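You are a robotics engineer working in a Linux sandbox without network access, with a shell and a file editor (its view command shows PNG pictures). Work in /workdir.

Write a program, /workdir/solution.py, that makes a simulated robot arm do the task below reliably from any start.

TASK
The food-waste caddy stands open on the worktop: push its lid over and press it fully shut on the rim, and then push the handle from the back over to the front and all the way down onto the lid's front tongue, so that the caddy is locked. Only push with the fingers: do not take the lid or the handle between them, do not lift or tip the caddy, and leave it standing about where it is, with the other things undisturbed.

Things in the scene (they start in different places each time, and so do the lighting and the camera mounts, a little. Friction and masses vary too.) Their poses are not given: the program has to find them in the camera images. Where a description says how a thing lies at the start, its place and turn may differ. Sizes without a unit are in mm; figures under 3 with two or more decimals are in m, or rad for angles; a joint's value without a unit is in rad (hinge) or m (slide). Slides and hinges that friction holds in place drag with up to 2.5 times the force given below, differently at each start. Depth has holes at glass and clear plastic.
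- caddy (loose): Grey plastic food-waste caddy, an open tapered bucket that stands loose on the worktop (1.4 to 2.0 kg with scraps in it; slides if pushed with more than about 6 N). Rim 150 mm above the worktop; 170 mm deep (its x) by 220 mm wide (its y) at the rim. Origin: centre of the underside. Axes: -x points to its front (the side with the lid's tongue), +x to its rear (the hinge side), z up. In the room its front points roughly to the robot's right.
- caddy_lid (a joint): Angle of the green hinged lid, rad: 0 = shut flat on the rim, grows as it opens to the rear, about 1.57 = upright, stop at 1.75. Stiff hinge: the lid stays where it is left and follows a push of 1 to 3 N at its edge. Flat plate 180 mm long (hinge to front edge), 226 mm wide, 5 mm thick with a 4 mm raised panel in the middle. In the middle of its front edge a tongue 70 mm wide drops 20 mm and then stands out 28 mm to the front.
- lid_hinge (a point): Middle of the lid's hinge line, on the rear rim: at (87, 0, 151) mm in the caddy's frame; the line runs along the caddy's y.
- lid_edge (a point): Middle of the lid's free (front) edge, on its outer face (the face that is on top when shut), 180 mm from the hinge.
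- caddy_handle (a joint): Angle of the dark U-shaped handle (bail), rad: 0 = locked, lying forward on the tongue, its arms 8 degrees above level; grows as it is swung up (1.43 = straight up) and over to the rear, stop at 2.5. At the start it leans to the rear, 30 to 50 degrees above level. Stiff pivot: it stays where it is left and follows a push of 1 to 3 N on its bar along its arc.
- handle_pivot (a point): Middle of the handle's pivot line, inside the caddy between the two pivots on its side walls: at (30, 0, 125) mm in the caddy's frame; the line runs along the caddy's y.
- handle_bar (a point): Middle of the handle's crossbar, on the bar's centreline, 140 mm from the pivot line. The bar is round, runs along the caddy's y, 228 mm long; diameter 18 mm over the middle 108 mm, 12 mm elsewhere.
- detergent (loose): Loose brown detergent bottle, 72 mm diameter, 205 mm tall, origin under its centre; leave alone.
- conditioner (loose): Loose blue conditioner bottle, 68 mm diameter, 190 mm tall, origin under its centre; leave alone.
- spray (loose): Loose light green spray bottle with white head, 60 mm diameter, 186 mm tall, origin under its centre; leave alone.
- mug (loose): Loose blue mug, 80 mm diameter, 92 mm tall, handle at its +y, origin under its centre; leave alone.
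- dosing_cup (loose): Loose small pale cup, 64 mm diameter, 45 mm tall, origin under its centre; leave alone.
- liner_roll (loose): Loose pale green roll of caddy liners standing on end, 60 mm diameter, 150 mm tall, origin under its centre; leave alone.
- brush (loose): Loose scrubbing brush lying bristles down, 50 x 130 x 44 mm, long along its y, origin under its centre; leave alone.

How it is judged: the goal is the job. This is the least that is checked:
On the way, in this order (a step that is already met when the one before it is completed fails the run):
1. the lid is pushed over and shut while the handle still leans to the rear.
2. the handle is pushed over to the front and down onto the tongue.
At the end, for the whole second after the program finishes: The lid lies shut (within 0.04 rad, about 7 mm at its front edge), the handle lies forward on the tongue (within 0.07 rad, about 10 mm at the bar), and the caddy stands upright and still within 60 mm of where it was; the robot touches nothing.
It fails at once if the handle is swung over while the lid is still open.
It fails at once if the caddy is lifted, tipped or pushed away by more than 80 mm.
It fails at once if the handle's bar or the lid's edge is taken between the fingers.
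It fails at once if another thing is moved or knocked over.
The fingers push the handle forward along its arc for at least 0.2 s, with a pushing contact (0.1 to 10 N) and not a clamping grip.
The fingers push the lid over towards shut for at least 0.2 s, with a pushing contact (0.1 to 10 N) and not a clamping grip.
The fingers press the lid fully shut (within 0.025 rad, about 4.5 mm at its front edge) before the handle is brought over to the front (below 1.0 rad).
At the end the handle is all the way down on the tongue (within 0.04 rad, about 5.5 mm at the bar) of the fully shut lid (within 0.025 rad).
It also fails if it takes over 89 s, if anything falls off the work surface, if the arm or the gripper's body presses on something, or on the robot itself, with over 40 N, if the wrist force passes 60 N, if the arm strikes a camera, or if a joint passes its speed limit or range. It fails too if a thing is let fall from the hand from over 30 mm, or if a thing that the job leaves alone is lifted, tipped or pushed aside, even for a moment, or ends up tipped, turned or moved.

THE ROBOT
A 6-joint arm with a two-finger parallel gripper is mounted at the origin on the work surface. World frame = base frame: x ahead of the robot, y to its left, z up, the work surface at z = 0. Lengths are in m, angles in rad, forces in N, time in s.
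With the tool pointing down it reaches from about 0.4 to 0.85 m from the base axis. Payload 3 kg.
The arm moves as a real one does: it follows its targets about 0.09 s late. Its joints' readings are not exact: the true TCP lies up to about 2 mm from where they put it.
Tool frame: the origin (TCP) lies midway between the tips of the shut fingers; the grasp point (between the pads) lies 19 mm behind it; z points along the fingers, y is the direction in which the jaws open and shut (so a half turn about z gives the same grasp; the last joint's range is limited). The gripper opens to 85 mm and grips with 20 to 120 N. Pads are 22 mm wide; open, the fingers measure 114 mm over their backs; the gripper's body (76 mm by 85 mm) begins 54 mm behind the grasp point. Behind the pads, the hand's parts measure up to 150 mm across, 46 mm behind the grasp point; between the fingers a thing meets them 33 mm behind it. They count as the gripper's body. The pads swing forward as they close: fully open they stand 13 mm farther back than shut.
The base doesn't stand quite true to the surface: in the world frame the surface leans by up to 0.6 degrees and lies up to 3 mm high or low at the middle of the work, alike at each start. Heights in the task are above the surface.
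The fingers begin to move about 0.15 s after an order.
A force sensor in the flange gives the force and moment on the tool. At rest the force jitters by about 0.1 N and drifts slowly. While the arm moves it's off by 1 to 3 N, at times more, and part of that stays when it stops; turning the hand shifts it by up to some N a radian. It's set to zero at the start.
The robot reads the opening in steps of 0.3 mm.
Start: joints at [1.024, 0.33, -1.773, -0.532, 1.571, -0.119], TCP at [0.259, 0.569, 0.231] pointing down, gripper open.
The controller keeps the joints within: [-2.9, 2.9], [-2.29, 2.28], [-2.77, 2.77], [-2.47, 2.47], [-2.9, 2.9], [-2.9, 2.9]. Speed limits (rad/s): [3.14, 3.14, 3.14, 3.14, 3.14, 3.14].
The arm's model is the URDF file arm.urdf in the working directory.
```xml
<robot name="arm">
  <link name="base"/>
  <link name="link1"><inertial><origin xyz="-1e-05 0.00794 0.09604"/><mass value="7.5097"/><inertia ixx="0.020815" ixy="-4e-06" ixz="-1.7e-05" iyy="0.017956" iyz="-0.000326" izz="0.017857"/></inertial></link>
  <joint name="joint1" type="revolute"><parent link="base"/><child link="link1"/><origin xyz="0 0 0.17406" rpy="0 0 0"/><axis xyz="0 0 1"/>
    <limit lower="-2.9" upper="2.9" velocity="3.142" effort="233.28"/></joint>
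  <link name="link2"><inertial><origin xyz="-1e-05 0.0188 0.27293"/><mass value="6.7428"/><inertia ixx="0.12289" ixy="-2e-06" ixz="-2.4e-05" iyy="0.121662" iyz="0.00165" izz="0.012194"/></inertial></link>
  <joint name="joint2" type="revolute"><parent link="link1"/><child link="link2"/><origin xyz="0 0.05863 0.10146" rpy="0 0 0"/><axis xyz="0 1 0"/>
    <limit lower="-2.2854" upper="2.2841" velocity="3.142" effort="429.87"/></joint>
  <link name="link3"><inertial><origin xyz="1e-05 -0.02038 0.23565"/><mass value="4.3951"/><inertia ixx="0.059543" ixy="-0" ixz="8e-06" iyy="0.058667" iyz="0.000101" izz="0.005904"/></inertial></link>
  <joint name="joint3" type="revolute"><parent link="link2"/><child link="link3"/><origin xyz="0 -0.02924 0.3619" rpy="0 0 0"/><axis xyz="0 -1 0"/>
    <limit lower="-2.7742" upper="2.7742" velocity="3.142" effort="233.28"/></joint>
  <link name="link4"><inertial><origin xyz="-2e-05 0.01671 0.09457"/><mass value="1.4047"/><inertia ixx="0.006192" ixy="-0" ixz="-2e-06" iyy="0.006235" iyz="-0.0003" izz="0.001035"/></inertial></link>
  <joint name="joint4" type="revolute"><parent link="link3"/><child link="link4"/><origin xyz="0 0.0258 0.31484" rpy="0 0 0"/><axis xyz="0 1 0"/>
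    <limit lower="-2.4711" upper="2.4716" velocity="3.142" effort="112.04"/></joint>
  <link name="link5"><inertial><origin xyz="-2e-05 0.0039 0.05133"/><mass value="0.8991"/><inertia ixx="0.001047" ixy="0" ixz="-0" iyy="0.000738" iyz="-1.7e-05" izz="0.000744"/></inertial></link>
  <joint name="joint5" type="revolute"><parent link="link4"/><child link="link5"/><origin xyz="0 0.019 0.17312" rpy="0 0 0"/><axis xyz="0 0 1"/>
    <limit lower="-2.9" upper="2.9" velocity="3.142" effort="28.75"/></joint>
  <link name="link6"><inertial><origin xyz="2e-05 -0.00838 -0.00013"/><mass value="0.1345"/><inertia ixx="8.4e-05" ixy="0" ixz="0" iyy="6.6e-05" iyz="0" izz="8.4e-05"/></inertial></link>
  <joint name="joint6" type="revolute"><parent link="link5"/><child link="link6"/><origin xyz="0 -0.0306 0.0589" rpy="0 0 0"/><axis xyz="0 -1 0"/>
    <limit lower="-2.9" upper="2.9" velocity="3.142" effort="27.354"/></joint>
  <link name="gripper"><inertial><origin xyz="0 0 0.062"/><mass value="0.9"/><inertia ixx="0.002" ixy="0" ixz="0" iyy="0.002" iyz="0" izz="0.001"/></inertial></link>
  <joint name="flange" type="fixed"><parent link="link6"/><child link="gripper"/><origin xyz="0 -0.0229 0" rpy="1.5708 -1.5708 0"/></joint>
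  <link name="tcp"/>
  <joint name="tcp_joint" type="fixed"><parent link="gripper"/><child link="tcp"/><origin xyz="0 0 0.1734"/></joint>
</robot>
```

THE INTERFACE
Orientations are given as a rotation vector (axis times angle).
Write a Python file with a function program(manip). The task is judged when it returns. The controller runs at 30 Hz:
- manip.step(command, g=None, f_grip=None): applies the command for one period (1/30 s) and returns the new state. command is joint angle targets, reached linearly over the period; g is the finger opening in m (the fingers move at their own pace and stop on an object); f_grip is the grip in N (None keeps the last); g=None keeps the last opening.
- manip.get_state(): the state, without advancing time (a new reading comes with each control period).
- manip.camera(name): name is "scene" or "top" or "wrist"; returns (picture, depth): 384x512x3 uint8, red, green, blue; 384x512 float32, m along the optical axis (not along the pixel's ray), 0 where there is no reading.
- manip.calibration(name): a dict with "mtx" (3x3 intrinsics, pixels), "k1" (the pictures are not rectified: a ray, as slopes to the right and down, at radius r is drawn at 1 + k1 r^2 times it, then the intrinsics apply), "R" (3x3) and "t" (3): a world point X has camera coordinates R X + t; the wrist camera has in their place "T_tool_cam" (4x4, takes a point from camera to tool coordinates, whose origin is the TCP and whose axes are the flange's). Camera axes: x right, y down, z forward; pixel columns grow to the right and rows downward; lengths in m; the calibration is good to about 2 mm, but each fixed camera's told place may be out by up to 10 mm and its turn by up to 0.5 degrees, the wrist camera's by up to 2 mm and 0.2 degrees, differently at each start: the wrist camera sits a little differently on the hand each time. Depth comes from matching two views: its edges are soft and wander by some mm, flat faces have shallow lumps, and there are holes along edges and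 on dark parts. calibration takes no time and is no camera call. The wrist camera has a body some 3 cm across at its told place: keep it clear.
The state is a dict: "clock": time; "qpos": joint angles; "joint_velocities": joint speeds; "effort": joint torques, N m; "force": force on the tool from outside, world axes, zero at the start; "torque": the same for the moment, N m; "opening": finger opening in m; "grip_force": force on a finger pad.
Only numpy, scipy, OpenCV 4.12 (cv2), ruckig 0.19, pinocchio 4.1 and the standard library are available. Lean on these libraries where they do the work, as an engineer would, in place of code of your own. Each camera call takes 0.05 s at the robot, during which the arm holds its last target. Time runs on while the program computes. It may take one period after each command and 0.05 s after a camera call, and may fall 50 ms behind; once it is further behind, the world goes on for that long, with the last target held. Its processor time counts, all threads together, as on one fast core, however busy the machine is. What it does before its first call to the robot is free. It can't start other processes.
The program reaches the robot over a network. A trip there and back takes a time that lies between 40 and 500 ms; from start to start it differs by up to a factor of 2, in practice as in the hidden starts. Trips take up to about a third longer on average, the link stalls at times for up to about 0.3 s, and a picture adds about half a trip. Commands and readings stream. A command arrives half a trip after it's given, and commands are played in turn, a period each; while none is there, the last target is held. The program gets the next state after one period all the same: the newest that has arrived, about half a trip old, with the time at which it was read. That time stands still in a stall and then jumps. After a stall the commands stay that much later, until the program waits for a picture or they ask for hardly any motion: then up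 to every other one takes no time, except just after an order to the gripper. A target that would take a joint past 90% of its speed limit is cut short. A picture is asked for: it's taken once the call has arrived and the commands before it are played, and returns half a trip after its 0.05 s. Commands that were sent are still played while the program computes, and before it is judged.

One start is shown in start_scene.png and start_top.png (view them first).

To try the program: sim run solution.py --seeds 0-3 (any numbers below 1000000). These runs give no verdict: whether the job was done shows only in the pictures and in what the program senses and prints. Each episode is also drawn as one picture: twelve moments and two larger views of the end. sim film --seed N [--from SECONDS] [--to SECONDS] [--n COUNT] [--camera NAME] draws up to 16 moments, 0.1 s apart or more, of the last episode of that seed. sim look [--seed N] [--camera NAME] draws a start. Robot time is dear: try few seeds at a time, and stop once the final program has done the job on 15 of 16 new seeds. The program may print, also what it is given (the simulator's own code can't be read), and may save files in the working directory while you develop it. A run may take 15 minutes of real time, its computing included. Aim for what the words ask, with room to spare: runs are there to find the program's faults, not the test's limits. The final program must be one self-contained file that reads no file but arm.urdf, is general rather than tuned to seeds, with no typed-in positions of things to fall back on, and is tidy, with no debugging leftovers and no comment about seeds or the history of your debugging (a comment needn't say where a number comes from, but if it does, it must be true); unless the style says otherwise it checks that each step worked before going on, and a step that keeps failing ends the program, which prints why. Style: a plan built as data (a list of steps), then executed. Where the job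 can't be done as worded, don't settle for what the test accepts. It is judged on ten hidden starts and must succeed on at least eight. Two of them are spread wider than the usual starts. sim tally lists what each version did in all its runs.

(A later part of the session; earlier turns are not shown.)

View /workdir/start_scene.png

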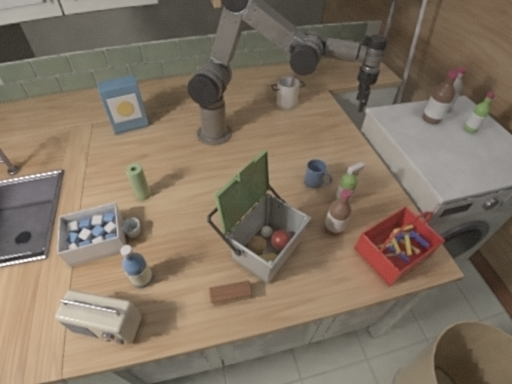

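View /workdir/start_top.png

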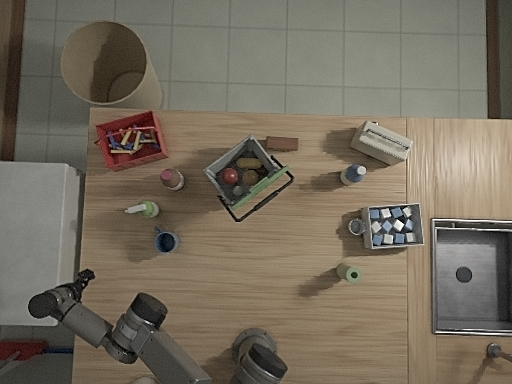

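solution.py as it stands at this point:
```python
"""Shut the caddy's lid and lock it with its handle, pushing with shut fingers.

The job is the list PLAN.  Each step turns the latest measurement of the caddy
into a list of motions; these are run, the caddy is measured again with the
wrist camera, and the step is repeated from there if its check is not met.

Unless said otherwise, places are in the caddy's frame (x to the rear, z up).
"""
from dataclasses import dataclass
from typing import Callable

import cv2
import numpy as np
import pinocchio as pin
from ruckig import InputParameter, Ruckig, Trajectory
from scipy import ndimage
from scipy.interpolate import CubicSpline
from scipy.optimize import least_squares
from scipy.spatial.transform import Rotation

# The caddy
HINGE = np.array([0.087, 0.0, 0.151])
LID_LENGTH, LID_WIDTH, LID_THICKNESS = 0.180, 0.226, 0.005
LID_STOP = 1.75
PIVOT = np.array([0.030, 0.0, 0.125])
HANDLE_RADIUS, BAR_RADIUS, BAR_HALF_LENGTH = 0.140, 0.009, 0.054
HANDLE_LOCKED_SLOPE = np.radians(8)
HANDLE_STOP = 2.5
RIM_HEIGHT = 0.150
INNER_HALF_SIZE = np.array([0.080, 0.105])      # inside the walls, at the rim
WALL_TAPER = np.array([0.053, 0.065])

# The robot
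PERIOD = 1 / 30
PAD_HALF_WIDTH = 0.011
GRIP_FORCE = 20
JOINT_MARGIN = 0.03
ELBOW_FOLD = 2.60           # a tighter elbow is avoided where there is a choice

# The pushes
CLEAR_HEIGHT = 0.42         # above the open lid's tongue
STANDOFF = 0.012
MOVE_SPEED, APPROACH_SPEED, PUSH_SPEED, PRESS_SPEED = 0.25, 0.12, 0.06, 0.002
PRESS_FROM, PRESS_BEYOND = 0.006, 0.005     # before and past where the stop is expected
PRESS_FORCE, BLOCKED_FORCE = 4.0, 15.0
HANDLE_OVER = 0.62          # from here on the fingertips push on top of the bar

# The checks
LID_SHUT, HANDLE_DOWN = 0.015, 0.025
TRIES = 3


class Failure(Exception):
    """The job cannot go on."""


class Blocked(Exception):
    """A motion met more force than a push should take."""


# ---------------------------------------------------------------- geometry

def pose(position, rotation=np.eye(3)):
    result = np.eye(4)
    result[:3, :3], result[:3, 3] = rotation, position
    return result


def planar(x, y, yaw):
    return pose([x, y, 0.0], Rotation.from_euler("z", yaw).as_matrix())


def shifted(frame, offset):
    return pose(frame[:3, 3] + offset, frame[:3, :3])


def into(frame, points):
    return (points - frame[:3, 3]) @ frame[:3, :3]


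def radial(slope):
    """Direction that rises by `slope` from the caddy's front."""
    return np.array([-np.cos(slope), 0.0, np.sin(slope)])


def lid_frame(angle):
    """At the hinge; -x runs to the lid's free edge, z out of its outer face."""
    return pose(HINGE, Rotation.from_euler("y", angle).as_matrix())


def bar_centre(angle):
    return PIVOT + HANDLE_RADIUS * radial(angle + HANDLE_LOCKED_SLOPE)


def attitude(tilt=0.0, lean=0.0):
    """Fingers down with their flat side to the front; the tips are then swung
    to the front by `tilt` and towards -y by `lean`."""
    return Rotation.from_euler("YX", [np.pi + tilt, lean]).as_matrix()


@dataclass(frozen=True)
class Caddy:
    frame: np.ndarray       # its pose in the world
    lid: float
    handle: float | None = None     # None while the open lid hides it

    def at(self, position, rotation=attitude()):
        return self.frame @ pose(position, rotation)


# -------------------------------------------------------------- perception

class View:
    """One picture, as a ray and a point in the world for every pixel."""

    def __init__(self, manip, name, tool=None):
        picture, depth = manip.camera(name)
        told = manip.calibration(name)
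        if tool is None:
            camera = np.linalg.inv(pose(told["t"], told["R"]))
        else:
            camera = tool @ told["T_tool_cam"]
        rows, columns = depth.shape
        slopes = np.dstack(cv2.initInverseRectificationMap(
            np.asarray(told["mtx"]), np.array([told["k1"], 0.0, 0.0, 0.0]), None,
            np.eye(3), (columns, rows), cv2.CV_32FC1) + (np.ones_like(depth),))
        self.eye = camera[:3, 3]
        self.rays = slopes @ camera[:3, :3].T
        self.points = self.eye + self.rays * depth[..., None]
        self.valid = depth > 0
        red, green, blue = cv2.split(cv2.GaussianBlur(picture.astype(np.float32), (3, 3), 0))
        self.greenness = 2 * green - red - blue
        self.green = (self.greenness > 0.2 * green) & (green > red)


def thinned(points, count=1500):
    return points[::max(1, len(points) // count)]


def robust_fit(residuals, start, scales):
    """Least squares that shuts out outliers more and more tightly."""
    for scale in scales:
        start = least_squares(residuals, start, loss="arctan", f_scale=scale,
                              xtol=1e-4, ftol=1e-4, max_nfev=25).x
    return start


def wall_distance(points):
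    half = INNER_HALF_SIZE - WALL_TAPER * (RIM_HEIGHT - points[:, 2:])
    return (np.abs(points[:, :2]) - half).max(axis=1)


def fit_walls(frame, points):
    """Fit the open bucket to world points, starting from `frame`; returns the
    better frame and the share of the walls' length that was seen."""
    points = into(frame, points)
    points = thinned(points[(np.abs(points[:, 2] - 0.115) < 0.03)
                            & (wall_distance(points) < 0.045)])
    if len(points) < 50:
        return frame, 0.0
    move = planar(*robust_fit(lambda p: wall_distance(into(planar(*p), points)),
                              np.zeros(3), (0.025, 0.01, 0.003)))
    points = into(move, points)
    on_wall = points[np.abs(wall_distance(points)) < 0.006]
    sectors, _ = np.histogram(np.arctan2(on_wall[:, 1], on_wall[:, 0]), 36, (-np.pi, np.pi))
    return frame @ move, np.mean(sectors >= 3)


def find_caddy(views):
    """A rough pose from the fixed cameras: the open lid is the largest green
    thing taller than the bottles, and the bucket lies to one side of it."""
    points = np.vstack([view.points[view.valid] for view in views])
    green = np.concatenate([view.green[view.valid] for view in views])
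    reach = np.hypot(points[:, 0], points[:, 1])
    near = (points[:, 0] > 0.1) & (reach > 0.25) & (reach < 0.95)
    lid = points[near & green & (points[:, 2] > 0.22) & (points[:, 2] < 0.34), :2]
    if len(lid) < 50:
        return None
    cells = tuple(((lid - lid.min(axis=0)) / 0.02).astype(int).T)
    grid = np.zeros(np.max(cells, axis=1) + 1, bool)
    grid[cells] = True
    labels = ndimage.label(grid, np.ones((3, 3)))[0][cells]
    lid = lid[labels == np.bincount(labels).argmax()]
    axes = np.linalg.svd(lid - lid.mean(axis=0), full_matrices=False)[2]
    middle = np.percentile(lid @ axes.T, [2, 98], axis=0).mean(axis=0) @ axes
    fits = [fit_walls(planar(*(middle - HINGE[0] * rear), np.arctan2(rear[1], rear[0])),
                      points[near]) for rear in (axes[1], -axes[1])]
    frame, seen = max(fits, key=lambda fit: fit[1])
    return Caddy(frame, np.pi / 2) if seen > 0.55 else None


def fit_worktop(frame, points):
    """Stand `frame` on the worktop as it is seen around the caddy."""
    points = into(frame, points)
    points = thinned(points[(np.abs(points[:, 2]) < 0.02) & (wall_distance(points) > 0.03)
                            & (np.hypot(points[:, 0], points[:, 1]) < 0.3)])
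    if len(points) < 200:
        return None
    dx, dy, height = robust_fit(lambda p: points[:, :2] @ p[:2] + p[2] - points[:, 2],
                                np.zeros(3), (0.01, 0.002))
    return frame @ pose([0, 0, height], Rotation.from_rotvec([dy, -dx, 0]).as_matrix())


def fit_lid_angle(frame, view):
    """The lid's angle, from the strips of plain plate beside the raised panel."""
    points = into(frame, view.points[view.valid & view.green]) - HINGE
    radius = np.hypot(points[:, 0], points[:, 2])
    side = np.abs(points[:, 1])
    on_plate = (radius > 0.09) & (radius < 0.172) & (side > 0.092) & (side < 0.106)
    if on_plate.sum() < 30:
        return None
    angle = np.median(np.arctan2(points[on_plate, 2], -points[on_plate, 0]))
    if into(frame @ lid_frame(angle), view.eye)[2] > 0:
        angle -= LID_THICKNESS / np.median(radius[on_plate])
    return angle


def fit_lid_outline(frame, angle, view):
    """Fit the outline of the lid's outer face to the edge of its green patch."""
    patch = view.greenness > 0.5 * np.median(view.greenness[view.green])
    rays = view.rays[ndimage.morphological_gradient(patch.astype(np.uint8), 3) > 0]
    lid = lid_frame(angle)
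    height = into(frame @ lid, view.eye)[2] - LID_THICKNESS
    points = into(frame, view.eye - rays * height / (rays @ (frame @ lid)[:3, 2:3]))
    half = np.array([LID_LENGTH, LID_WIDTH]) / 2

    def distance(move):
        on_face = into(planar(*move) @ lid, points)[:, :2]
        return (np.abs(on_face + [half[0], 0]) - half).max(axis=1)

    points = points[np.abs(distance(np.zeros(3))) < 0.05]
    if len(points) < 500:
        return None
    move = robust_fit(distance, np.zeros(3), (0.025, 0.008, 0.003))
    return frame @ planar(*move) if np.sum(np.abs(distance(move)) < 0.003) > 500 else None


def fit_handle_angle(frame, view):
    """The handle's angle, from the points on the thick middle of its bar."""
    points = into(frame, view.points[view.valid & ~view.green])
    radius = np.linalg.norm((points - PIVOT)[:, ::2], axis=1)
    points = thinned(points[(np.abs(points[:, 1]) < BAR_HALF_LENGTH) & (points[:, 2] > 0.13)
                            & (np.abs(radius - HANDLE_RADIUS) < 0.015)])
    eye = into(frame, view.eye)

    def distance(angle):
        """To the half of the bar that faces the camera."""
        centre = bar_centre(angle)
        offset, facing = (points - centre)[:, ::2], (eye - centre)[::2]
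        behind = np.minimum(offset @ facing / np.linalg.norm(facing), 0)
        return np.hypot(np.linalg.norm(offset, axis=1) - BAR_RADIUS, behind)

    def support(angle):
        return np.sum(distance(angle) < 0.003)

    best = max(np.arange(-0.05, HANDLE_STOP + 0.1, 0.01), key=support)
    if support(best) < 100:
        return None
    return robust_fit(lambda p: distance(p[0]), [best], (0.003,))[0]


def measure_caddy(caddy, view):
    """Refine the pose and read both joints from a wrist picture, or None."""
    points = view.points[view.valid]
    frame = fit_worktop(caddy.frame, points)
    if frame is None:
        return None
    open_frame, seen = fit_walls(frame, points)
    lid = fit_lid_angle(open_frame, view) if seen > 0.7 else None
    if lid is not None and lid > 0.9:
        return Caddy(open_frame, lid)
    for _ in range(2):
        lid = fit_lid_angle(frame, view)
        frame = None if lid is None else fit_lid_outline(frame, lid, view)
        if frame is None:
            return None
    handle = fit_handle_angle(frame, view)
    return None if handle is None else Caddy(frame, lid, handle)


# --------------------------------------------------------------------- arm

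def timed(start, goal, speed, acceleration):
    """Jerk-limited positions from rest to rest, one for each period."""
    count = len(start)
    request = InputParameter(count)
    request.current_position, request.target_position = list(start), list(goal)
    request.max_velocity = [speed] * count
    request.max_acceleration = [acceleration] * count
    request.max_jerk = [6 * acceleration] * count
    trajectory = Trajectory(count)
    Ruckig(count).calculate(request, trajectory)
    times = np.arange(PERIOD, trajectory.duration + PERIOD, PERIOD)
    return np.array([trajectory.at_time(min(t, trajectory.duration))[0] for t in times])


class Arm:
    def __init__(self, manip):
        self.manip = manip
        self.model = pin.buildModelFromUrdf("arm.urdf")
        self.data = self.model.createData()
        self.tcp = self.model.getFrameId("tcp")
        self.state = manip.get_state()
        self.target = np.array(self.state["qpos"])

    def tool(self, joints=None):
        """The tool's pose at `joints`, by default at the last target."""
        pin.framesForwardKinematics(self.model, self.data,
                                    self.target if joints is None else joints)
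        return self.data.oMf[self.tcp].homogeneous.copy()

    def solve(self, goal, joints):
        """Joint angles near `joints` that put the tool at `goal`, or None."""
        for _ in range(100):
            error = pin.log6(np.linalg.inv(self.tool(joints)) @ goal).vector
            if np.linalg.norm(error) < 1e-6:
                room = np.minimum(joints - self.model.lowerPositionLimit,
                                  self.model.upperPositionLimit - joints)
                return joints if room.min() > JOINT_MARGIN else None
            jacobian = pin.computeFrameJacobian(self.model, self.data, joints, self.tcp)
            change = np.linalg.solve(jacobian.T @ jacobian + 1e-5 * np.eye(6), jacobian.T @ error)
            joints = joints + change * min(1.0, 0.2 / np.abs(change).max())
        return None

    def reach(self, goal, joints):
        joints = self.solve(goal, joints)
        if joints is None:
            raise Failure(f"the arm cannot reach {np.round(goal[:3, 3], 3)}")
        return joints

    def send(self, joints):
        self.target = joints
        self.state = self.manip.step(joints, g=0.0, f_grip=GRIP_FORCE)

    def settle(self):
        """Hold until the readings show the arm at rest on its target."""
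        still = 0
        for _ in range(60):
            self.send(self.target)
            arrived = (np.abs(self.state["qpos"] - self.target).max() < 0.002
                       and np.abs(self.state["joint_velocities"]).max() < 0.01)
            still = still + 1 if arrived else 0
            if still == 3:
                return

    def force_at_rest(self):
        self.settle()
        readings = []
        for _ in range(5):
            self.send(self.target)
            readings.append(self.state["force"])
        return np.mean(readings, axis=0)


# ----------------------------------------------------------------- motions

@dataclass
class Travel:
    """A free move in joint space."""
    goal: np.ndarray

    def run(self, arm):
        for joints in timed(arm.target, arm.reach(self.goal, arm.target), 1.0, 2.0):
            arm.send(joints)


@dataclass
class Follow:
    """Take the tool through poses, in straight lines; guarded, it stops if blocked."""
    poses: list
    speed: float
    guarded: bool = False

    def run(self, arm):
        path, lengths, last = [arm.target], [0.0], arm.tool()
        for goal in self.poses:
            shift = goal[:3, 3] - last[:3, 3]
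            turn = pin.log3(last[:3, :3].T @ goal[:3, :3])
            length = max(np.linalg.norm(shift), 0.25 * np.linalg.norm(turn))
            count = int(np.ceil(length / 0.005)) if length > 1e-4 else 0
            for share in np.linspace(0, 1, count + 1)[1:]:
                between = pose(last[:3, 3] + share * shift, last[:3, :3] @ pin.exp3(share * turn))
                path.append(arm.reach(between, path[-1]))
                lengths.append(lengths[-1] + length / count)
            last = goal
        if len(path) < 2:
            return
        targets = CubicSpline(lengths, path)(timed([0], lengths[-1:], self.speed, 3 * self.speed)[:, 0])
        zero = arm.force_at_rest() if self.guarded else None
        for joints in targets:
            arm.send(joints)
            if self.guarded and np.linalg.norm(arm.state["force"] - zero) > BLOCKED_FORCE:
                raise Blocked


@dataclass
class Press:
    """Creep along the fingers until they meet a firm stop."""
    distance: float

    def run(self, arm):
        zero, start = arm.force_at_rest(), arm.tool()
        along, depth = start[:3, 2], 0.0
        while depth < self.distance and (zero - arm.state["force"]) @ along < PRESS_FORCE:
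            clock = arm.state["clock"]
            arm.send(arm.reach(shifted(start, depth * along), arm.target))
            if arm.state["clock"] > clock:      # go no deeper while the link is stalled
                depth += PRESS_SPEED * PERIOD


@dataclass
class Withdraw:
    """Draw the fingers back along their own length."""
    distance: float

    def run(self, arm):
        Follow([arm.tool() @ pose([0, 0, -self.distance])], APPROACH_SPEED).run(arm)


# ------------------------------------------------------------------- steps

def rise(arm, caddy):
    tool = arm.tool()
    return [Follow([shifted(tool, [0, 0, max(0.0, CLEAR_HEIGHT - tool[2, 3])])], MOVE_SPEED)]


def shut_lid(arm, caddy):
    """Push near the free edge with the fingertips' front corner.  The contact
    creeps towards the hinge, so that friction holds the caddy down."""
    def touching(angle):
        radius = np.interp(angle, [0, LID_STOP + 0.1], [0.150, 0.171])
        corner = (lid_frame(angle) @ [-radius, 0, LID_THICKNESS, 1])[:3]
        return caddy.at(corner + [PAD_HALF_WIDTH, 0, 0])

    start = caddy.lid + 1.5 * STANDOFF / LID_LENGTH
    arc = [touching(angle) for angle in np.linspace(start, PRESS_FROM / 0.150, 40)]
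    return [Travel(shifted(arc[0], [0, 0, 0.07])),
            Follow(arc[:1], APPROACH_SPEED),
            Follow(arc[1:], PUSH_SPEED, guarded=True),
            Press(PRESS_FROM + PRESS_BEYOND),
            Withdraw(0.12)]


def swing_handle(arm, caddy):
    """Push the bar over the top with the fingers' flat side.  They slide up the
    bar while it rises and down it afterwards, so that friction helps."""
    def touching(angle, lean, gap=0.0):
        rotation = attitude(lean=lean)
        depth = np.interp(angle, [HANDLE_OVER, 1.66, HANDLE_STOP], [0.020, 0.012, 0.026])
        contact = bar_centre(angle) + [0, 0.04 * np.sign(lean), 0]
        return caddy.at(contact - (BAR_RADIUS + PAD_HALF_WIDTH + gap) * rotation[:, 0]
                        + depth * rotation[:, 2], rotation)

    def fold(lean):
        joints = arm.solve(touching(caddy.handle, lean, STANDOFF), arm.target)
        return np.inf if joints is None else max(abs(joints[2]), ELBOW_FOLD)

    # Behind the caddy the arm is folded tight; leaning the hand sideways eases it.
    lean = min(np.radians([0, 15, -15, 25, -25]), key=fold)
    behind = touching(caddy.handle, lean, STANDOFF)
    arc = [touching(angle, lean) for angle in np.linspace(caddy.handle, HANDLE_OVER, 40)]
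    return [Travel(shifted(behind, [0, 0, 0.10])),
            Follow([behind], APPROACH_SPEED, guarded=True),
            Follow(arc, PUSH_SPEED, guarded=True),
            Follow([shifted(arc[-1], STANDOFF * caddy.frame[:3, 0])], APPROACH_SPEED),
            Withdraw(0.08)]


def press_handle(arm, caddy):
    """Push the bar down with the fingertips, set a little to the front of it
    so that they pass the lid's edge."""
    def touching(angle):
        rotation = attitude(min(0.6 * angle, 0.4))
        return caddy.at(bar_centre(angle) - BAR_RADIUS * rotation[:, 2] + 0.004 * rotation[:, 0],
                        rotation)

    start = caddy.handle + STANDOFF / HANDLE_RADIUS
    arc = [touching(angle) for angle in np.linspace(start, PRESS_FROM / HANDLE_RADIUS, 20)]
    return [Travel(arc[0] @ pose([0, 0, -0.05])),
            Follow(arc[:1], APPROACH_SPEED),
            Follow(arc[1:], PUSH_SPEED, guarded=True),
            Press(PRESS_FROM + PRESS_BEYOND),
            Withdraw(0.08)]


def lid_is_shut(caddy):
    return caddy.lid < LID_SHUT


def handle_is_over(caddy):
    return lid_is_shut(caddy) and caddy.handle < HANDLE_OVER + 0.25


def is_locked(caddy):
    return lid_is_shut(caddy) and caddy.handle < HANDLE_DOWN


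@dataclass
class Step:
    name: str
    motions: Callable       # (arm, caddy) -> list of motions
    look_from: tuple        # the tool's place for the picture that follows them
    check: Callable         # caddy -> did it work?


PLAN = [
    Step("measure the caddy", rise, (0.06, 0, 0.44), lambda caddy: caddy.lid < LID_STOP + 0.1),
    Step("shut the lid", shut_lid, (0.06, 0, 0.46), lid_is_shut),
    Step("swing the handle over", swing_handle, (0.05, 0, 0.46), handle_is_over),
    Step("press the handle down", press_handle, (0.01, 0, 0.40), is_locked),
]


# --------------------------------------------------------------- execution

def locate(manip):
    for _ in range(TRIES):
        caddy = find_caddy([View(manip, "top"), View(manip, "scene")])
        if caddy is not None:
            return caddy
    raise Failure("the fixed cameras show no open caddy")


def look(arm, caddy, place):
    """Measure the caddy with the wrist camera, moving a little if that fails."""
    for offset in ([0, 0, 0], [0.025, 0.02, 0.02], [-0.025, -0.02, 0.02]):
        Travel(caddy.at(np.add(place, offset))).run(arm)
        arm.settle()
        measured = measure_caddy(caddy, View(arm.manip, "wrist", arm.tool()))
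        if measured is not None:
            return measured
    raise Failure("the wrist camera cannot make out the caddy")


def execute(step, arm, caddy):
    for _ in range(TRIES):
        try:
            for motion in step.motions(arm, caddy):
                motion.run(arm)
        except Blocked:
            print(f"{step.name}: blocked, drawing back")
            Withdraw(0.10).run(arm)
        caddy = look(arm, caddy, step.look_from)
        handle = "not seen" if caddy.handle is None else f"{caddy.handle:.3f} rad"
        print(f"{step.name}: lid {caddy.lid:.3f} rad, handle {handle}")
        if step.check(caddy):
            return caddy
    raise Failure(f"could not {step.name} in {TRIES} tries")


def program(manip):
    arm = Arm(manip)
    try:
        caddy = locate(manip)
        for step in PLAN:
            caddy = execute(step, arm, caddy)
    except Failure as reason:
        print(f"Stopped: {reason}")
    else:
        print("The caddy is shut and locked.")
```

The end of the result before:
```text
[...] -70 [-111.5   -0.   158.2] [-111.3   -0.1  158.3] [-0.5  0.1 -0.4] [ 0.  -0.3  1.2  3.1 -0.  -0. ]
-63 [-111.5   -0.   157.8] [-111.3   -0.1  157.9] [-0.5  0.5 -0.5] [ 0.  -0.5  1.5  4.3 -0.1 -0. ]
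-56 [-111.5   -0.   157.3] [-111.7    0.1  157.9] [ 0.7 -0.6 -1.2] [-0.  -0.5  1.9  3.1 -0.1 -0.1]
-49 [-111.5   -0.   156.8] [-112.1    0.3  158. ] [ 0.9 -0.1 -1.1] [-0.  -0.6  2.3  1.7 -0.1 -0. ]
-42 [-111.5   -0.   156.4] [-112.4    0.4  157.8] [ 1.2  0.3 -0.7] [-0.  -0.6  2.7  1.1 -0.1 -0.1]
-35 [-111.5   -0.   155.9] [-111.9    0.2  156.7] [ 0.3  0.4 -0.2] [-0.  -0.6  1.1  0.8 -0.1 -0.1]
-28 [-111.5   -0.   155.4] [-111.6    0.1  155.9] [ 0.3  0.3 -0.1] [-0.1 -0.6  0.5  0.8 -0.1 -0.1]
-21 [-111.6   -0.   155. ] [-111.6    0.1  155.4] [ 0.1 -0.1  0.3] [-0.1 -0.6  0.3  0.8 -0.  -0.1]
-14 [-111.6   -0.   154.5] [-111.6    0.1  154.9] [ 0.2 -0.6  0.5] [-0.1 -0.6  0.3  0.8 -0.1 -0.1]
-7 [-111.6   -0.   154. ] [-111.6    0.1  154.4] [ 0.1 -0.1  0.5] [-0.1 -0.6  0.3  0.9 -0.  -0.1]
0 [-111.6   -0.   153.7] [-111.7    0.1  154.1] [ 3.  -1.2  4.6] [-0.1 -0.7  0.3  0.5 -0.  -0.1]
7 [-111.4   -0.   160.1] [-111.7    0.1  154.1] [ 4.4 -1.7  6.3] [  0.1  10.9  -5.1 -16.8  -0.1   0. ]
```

```bash
cd /workdir; python3 - <<'E'
s=open('solution.py').read()
def rep(a,b):
    global s
    assert s.count(a)==1,a
    s=s.replace(a,b)
rep('''        caddy = look(arm, caddy, step.look_from)
        handle = "not seen" if caddy.handle is None else f"{caddy.handle:.3f} rad"
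        print(f"{step.name}: lid {caddy.lid:.3f} rad, handle {handle}")
''','''        caddy = look(arm, caddy, step.look_from)
        print(f"{step.name}: {caddy}")
''')
rep('''        return self.frame @ pose(position, rotation)
''','''        return self.frame @ pose(position, rotation)

    def __str__(self):
        handle = "not seen" if self.handle is None else f"{self.handle:.3f} rad"
        x, y = self.frame[:2, 3]
        return f"caddy at ({x:.3f}, {y:.3f}) m, lid {self.lid:.3f} rad, handle {handle}"
''')
open('solution.py','w').write(s)
E
cat solution.py > inj.py; cat >> inj.py <<'E'
def _cut(step,frac):
    f=step.motions;n=[0]
    def g(arm,c):
        ms=f(arm,c);n[0]+=1
        if n[0]>1: return ms
        arc=ms[2];arc.poses=arc.poses[:int(len(arc.poses)*frac)]
        return ms[:3]+[Follow([shifted(arc.poses[-1],0.01*c.frame[:3,0])],.1),Withdraw(.08)]
    step.motions=g
_cut(PLAN[1],.7);_cut(PLAN[2],.5);_cut(PLAN[3],.85)
E
sim run inj.py --seeds 4
```

```text
seed 4: ran (64.29 s, 0.91 s of it while the program computed)
  peaks (forces smoothed over 0.04 s; joint_speed as a share of its limit): {'wrist_N': 8.63, 'joint_speed': 0.32}
  printed:
    measure the caddy: caddy at (0.643, -0.076) m, lid 1.667 rad, handle not seen
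    shut the lid: caddy at (0.651, -0.081) m, lid 0.604 rad, handle 2.279 rad
    shut the lid: caddy at (0.644, -0.076) m, lid -0.003 rad, handle 2.270 rad
    swing the handle over: caddy at (0.645, -0.078) m, lid -0.003 rad, handle 1.496 rad
    swing the handle over: caddy at (0.644, -0.077) m, lid -0.003 rad, handle 0.613 rad
    press the handle down: caddy at (0.645, -0.078) m, lid -0.003 rad, handle 0.103 rad
    press the handle down: caddy at (0.645, -0.077) m, lid -0.003 rad, handle -0.006 rad
    The caddy is shut and locked.
seed 4 drawn, picture: /workdir/pics/film_12_4.png
1 run
```

```bash
cd /workdir; sim run solution.py --seeds 1000-1007
```

```text
seed 1000: ran (42.73 s, 0.54 s of it while the program computed)
  peaks (forces smoothed over 0.04 s; joint_speed as a share of its limit): {'wrist_N': 9.21, 'joint_speed': 0.32}
  printed:
    measure the caddy: caddy at (0.574, -0.159) m, lid 1.594 rad, handle not seen
    shut the lid: caddy at (0.575, -0.159) m, lid 0.001 rad, handle 2.239 rad
    swing the handle over: caddy at (0.575, -0.159) m, lid 0.003 rad, handle 0.635 rad
    press the handle down: caddy at (0.576, -0.159) m, lid 0.003 rad, handle -0.003 rad
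    The caddy is shut and locked.
seed 1001: ran (42.93 s, 0.57 s of it while the program computed)
  peaks (forces smoothed over 0.04 s; joint_speed as a share of its limit): {'wrist_N': 11.39, 'joint_speed': 0.32}
  printed:
    measure the caddy: caddy at (0.636, -0.168) m, lid 1.604 rad, handle not seen
    shut the lid: caddy at (0.635, -0.168) m, lid -0.000 rad, handle 2.211 rad
    swing the handle over: caddy at (0.639, -0.166) m, lid 0.001 rad, handle 0.689 rad
    press the handle down: caddy at (0.639, -0.166) m, lid -0.002 rad, handle -0.003 rad
    The caddy is shut and locked.
seed 1002: ran (46.37 s, 0.54 s of it while the program computed)
  peaks (forces smoothed over 0.04 s; joint_speed as a share of its limit): {'wrist_N': 9.63, 'joint_speed': 0.32}
  printed:
    measure the caddy: caddy at (0.578, -0.099) m, lid 1.637 rad, handle not seen
    shut the lid: caddy at (0.579, -0.099) m, lid -0.004 rad, handle 2.325 rad
    swing the handle over: caddy at (0.584, -0.103) m, lid -0.003 rad, handle 0.698 rad
    press the handle down: caddy at (0.585, -0.104) m, lid -0.003 rad, handle -0.005 rad
    The caddy is shut and locked.
seed 1003: ran (42.81 s, 0.53 s of it while the program computed)
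  peaks (forces smoothed over 0.04 s; joint_speed as a share of its limit): {'wrist_N': 11.73, 'joint_speed': 0.32}
  printed:
    measure the caddy: caddy at (0.629, -0.118) m, lid 1.691 rad, handle not seen
    shut the lid: caddy at (0.629, -0.118) m, lid 0.002 rad, handle 2.375 rad
    swing the handle over: caddy at (0.634, -0.117) m, lid 0.004 rad, handle 0.688 rad
    press the handle down: caddy at (0.633, -0.118) m, lid 0.003 rad, handle -0.004 rad
    The caddy is shut and locked.
seed 1004: ran (45.69 s, 0.57 s of it while the program computed)
  peaks (forces smoothed over 0.04 s; joint_speed as a share of its limit): {'wrist_N': 11.29, 'joint_speed': 0.32}
  printed:
    measure the caddy: caddy at (0.525, -0.020) m, lid 1.674 rad, handle not seen
    shut the lid: caddy at (0.526, -0.020) m, lid -0.003 rad, handle 2.416 rad
    swing the handle over: caddy at (0.527, -0.019) m, lid -0.002 rad, handle 0.656 rad
    press the handle down: caddy at (0.528, -0.020) m, lid -0.002 rad, handle -0.006 rad
    The caddy is shut and locked.
seed 1005: ran (42.91 s, 0.57 s of it while the program computed)
  peaks (forces smoothed over 0.04 s; joint_speed as a share of its limit): {'wrist_N': 11.04, 'joint_speed': 0.32}
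  printed:
    measure the caddy: caddy at (0.652, 0.095) m, lid 1.648 rad, handle not seen
    shut the lid: caddy at (0.651, 0.096) m, lid 0.001 rad, handle 2.246 rad
    swing the handle over: caddy at (0.655, 0.091) m, lid 0.005 rad, handle 0.665 rad
    press the handle down: caddy at (0.655, 0.092) m, lid 0.001 rad, handle -0.003 rad
    The caddy is shut and locked.
seed 1006: ran (42.06 s, 0.53 s of it while the program computed)
  peaks (forces smoothed over 0.04 s; joint_speed as a share of its limit): {'wrist_N': 11.91, 'joint_speed': 0.32}
  printed:
    measure the caddy: caddy at (0.598, -0.134) m, lid 1.661 rad, handle not seen
    shut the lid: caddy at (0.599, -0.135) m, lid 0.001 rad, handle 2.272 rad
    swing the handle over: caddy at (0.600, -0.134) m, lid 0.002 rad, handle 0.624 rad
    press the handle down: caddy at (0.601, -0.134) m, lid 0.000 rad, handle -0.005 rad
    The caddy is shut and locked.
seed 1007: ran (42.82 s, 0.56 s of it while the program computed)
  peaks (forces smoothed over 0.04 s; joint_speed as a share of its limit): {'wrist_N': 11.29, 'joint_speed': 0.32}
  printed:
    measure the caddy: caddy at (0.541, 0.134) m, lid 1.670 rad, handle not seen
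    shut the lid: caddy at (0.541, 0.134) m, lid 0.000 rad, handle 2.432 rad
    swing the handle over: caddy at (0.542, 0.133) m, lid 0.001 rad, handle 0.624 rad
    press the handle down: caddy at (0.543, 0.132) m, lid 0.002 rad, handle -0.002 rad
    The caddy is shut and locked.
seed 1000 drawn, picture: /workdir/pics/film_20_1000.png
seed 1001 drawn, picture: /workdir/pics/film_20_1001.png
seed 1002 drawn, picture: /workdir/pics/film_20_1002.png
seed 1003 drawn, picture: /workdir/pics/film_20_1003.png
seed 1004 drawn, picture: /workdir/pics/film_20_1004.png
seed 1005 drawn, picture: /workdir/pics/film_20_1005.png
seed 1006 drawn, picture: /workdir/pics/film_20_1006.png
seed 1007 drawn, picture: /workdir/pics/film_20_1007.png
8 run
```

```bash
cd /workdir; sim film --seed 1002 --from 24 --to 30 --n 12 --camera scene; sim film --seed 1002 --from 24 --to 30 --n 12 --camera wrist; ls -t pics | head -2; cp pics/$(ls -t pics|sed -n 1p) m.png;  cp pics/$(ls -t pics|sed -n 2p) m2.png
```

View /workdir/m.png

View /workdir/m2.png

```text
picture: /workdir/pics/part_0_1002.png
picture: /workdir/pics/part_1_1002.png
part_1_1002.png
part_0_1002.png
```

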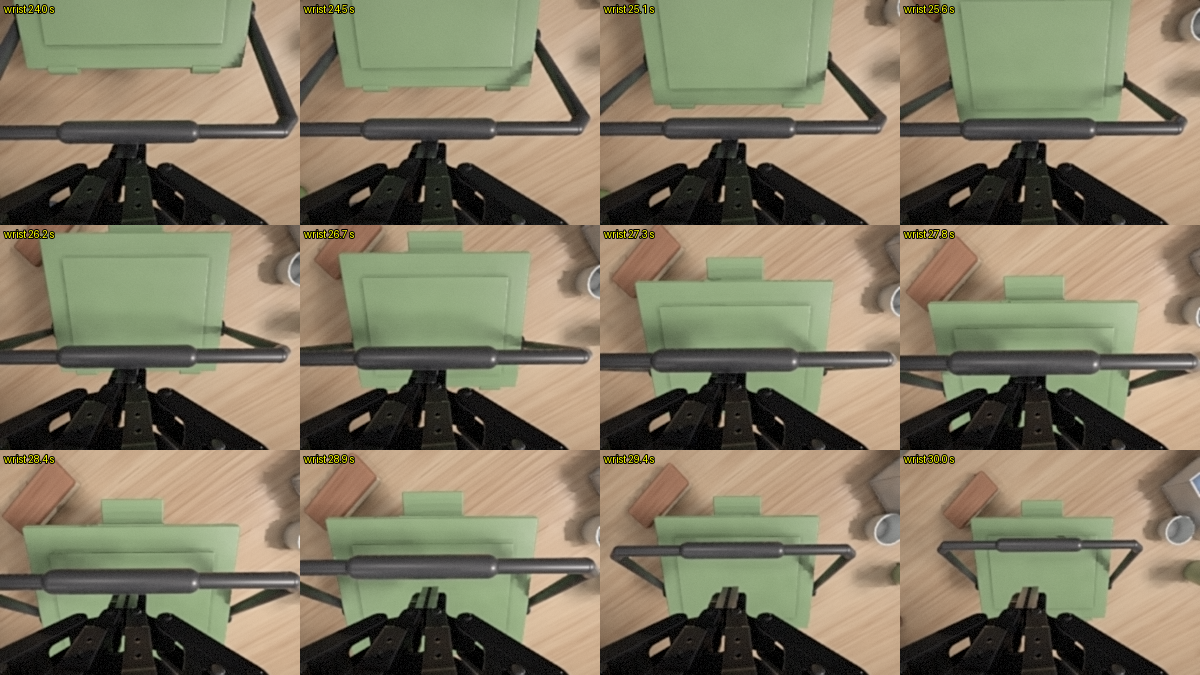

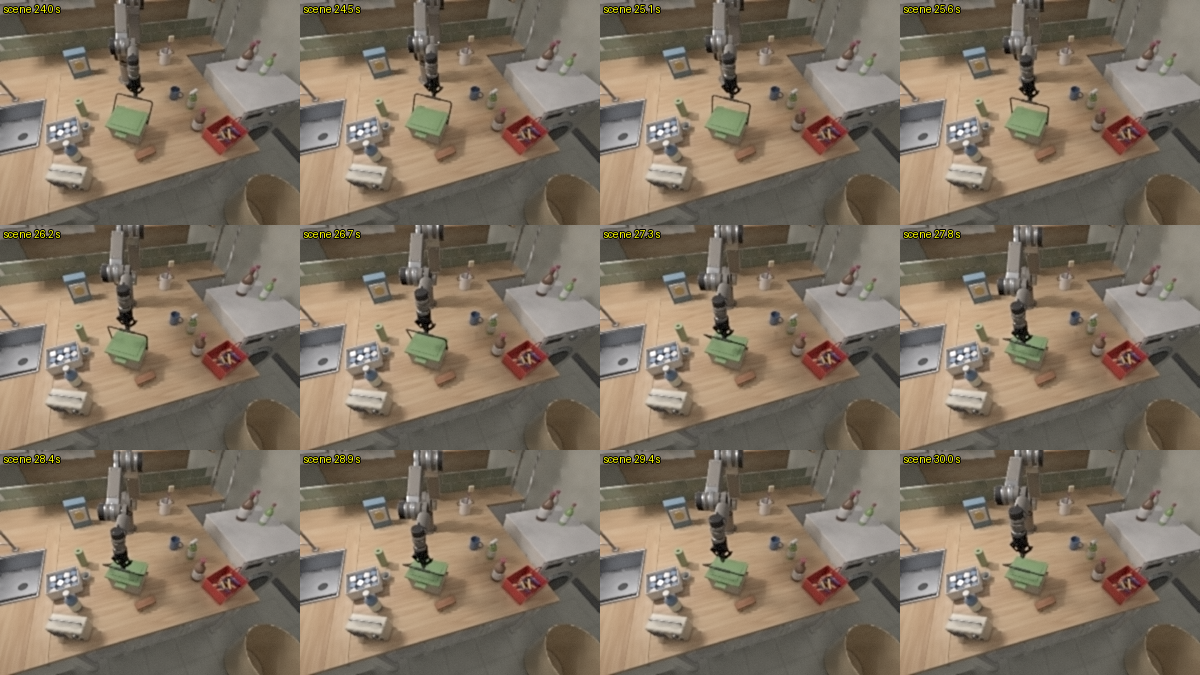

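```bash
cd /workdir; sim run solution.py --seeds 1008-1015 | grep -v drawn; python3 - <<'E'
import cv2,glob,numpy as np
o=[]
for s in range(1000,1016):
    im=cv2.imread(sorted(glob.glob(f'pics/film_*_{s}.png'))[-1])
    a=im[:225,:300];b=im[450:675,900:1200];w=cv2.resize(im[675:,:600],(300,225))
    o.append(np.hstack([a,b,w]))
cv2.imwrite('m.png',np.vstack([np.hstack(o[i*2:i*2+2]) for i in range(8)]))
E
sim tally
```

View /workdir/m.png

```text
seed 1008: ran (47.88 s, 0.54 s of it while the program computed)
  peaks (forces smoothed over 0.04 s; joint_speed as a share of its limit): {'wrist_N': 10.68, 'joint_speed': 0.32}
  printed:
    measure the caddy: caddy at (0.613, 0.078) m, lid 1.716 rad, handle not seen
    shut the lid: caddy at (0.614, 0.077) m, lid -0.006 rad, handle 2.423 rad
    swing the handle over: caddy at (0.618, 0.079) m, lid -0.005 rad, handle 0.655 rad
    press the handle down: caddy at (0.618, 0.079) m, lid -0.006 rad, handle -0.009 rad
    The caddy is shut and locked.
seed 1009: ran (42.63 s, 0.57 s of it while the program computed)
  peaks (forces smoothed over 0.04 s; joint_speed as a share of its limit): {'wrist_N': 11.49, 'joint_speed': 0.32}
  printed:
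    measure the caddy: caddy at (0.542, 0.070) m, lid 1.699 rad, handle not seen
    shut the lid: caddy at (0.543, 0.070) m, lid -0.000 rad, handle 2.340 rad
    swing the handle over: caddy at (0.543, 0.070) m, lid 0.002 rad, handle 0.652 rad
    press the handle down: caddy at (0.544, 0.071) m, lid 0.001 rad, handle 0.000 rad
    The caddy is shut and locked.
seed 1010: ran (41.78 s, 0.56 s of it while the program computed)
  peaks (forces smoothed over 0.04 s; joint_speed as a share of its limit): {'wrist_N': 10.29, 'joint_speed': 0.32}
  printed:
    measure the caddy: caddy at (0.523, 0.118) m, lid 1.697 rad, handle not seen
    shut the lid: caddy at (0.524, 0.118) m, lid -0.000 rad, handle 2.383 rad
    swing the handle over: caddy at (0.525, 0.120) m, lid 0.002 rad, handle 0.662 rad
    press the handle down: caddy at (0.526, 0.121) m, lid 0.002 rad, handle -0.003 rad
    The caddy is shut and locked.
seed 1011: ran (41.79 s, 0.6 s of it while the program computed)
  peaks (forces smoothed over 0.04 s; joint_speed as a share of its limit): {'wrist_N': 11.84, 'joint_speed': 0.32}
  printed:
    measure the caddy: caddy at (0.543, 0.023) m, lid 1.611 rad, handle not seen
    shut the lid: caddy at (0.544, 0.022) m, lid 0.002 rad, handle 2.273 rad
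    swing the handle over: caddy at (0.545, 0.021) m, lid 0.004 rad, handle 0.651 rad
    press the handle down: caddy at (0.546, 0.021) m, lid 0.002 rad, handle -0.002 rad
    The caddy is shut and locked.
seed 1012: ran (35.25 s, 0.64 s of it while the program computed)
  peaks (forces smoothed over 0.04 s; joint_speed as a share of its limit): {'wrist_N': 9.63, 'joint_speed': 0.32}
  printed:
    measure the caddy: caddy at (0.615, -0.037) m, lid 1.653 rad, handle not seen
    shut the lid: caddy at (0.616, -0.038) m, lid -0.006 rad, handle 2.363 rad
    Stopped: the wrist camera cannot make out the caddy
seed 1013: ran (44.6 s, 0.57 s of it while the program computed)
  peaks (forces smoothed over 0.04 s; joint_speed as a share of its limit): {'wrist_N': 7.92, 'joint_speed': 0.32}
  printed:
    measure the caddy: caddy at (0.628, -0.025) m, lid 1.683 rad, handle not seen
    shut the lid: caddy at (0.629, -0.026) m, lid -0.003 rad, handle 2.225 rad
    swing the handle over: caddy at (0.629, -0.025) m, lid -0.002 rad, handle 0.632 rad
    press the handle down: caddy at (0.630, -0.024) m, lid -0.003 rad, handle -0.007 rad
    The caddy is shut and locked.
seed 1014: ran (47.23 s, 0.56 s of it while the program computed)
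  peaks (forces smoothed over 0.04 s; joint_speed as a share of its limit): {'wrist_N': 15.58, 'joint_speed': 0.32}
  printed:
    measure the caddy: caddy at (0.660, 0.024) m, lid 1.665 rad, handle not seen
    shut the lid: caddy at (0.659, 0.024) m, lid -0.005 rad, handle 2.227 rad
    swing the handle over: caddy at (0.659, 0.024) m, lid -0.004 rad, handle 0.631 rad
    press the handle down: caddy at (0.659, 0.024) m, lid -0.007 rad, handle -0.010 rad
    The caddy is shut and locked.
seed 1015: ran (44.84 s, 0.62 s of it while the program computed)
  peaks (forces smoothed over 0.04 s; joint_speed as a share of its limit): {'wrist_N': 12.54, 'joint_speed': 0.32}
  printed:
    measure the caddy: caddy at (0.603, 0.066) m, lid 1.599 rad, handle not seen
    shut the lid: caddy at (0.603, 0.066) m, lid -0.004 rad, handle 2.195 rad
    swing the handle over: caddy at (0.606, 0.064) m, lid -0.005 rad, handle 0.649 rad
    press the handle down: caddy at (0.607, 0.064) m, lid -0.004 rad, handle -0.006 rad
    The caddy is shut and locked.
8 run
version 1, cap.py: 1 runs, on seeds 0; peak wrist force 0 N, highest fall 0 mm, largest shift of a thing to be left alone 0 mm
version 2, cap.py: 2 runs, on seeds 0-1; peak wrist force 1 N, highest fall 0 mm, largest shift of a thing to be left alone 0 mm
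version 3, dev.py: 2 runs, on seeds 0-1; peak wrist force 12 N, highest fall 0 mm, largest shift of a thing to be left alone 15 mm
version 4, dev.py: 4 runs, on seeds 9,11,28-29; peak wrist force 12 N, highest fall 0 mm, largest shift of a thing to be left alone 1 mm
version 5, dev.py: 2 runs, on seeds 24,27; peak wrist force 11 N, highest fall 0 mm, largest shift of a thing to be left alone 4 mm
version 6, inj.py: 1 runs, on seeds 4; peak wrist force 9 N, highest fall 0 mm, largest shift of a thing to be left alone 2 mm
version 7, solution.py as it stands: 16 runs, on seeds 1000-1015; peak wrist force 16 N, highest fall 0 mm, largest shift of a thing to be left alone 118 mm
```

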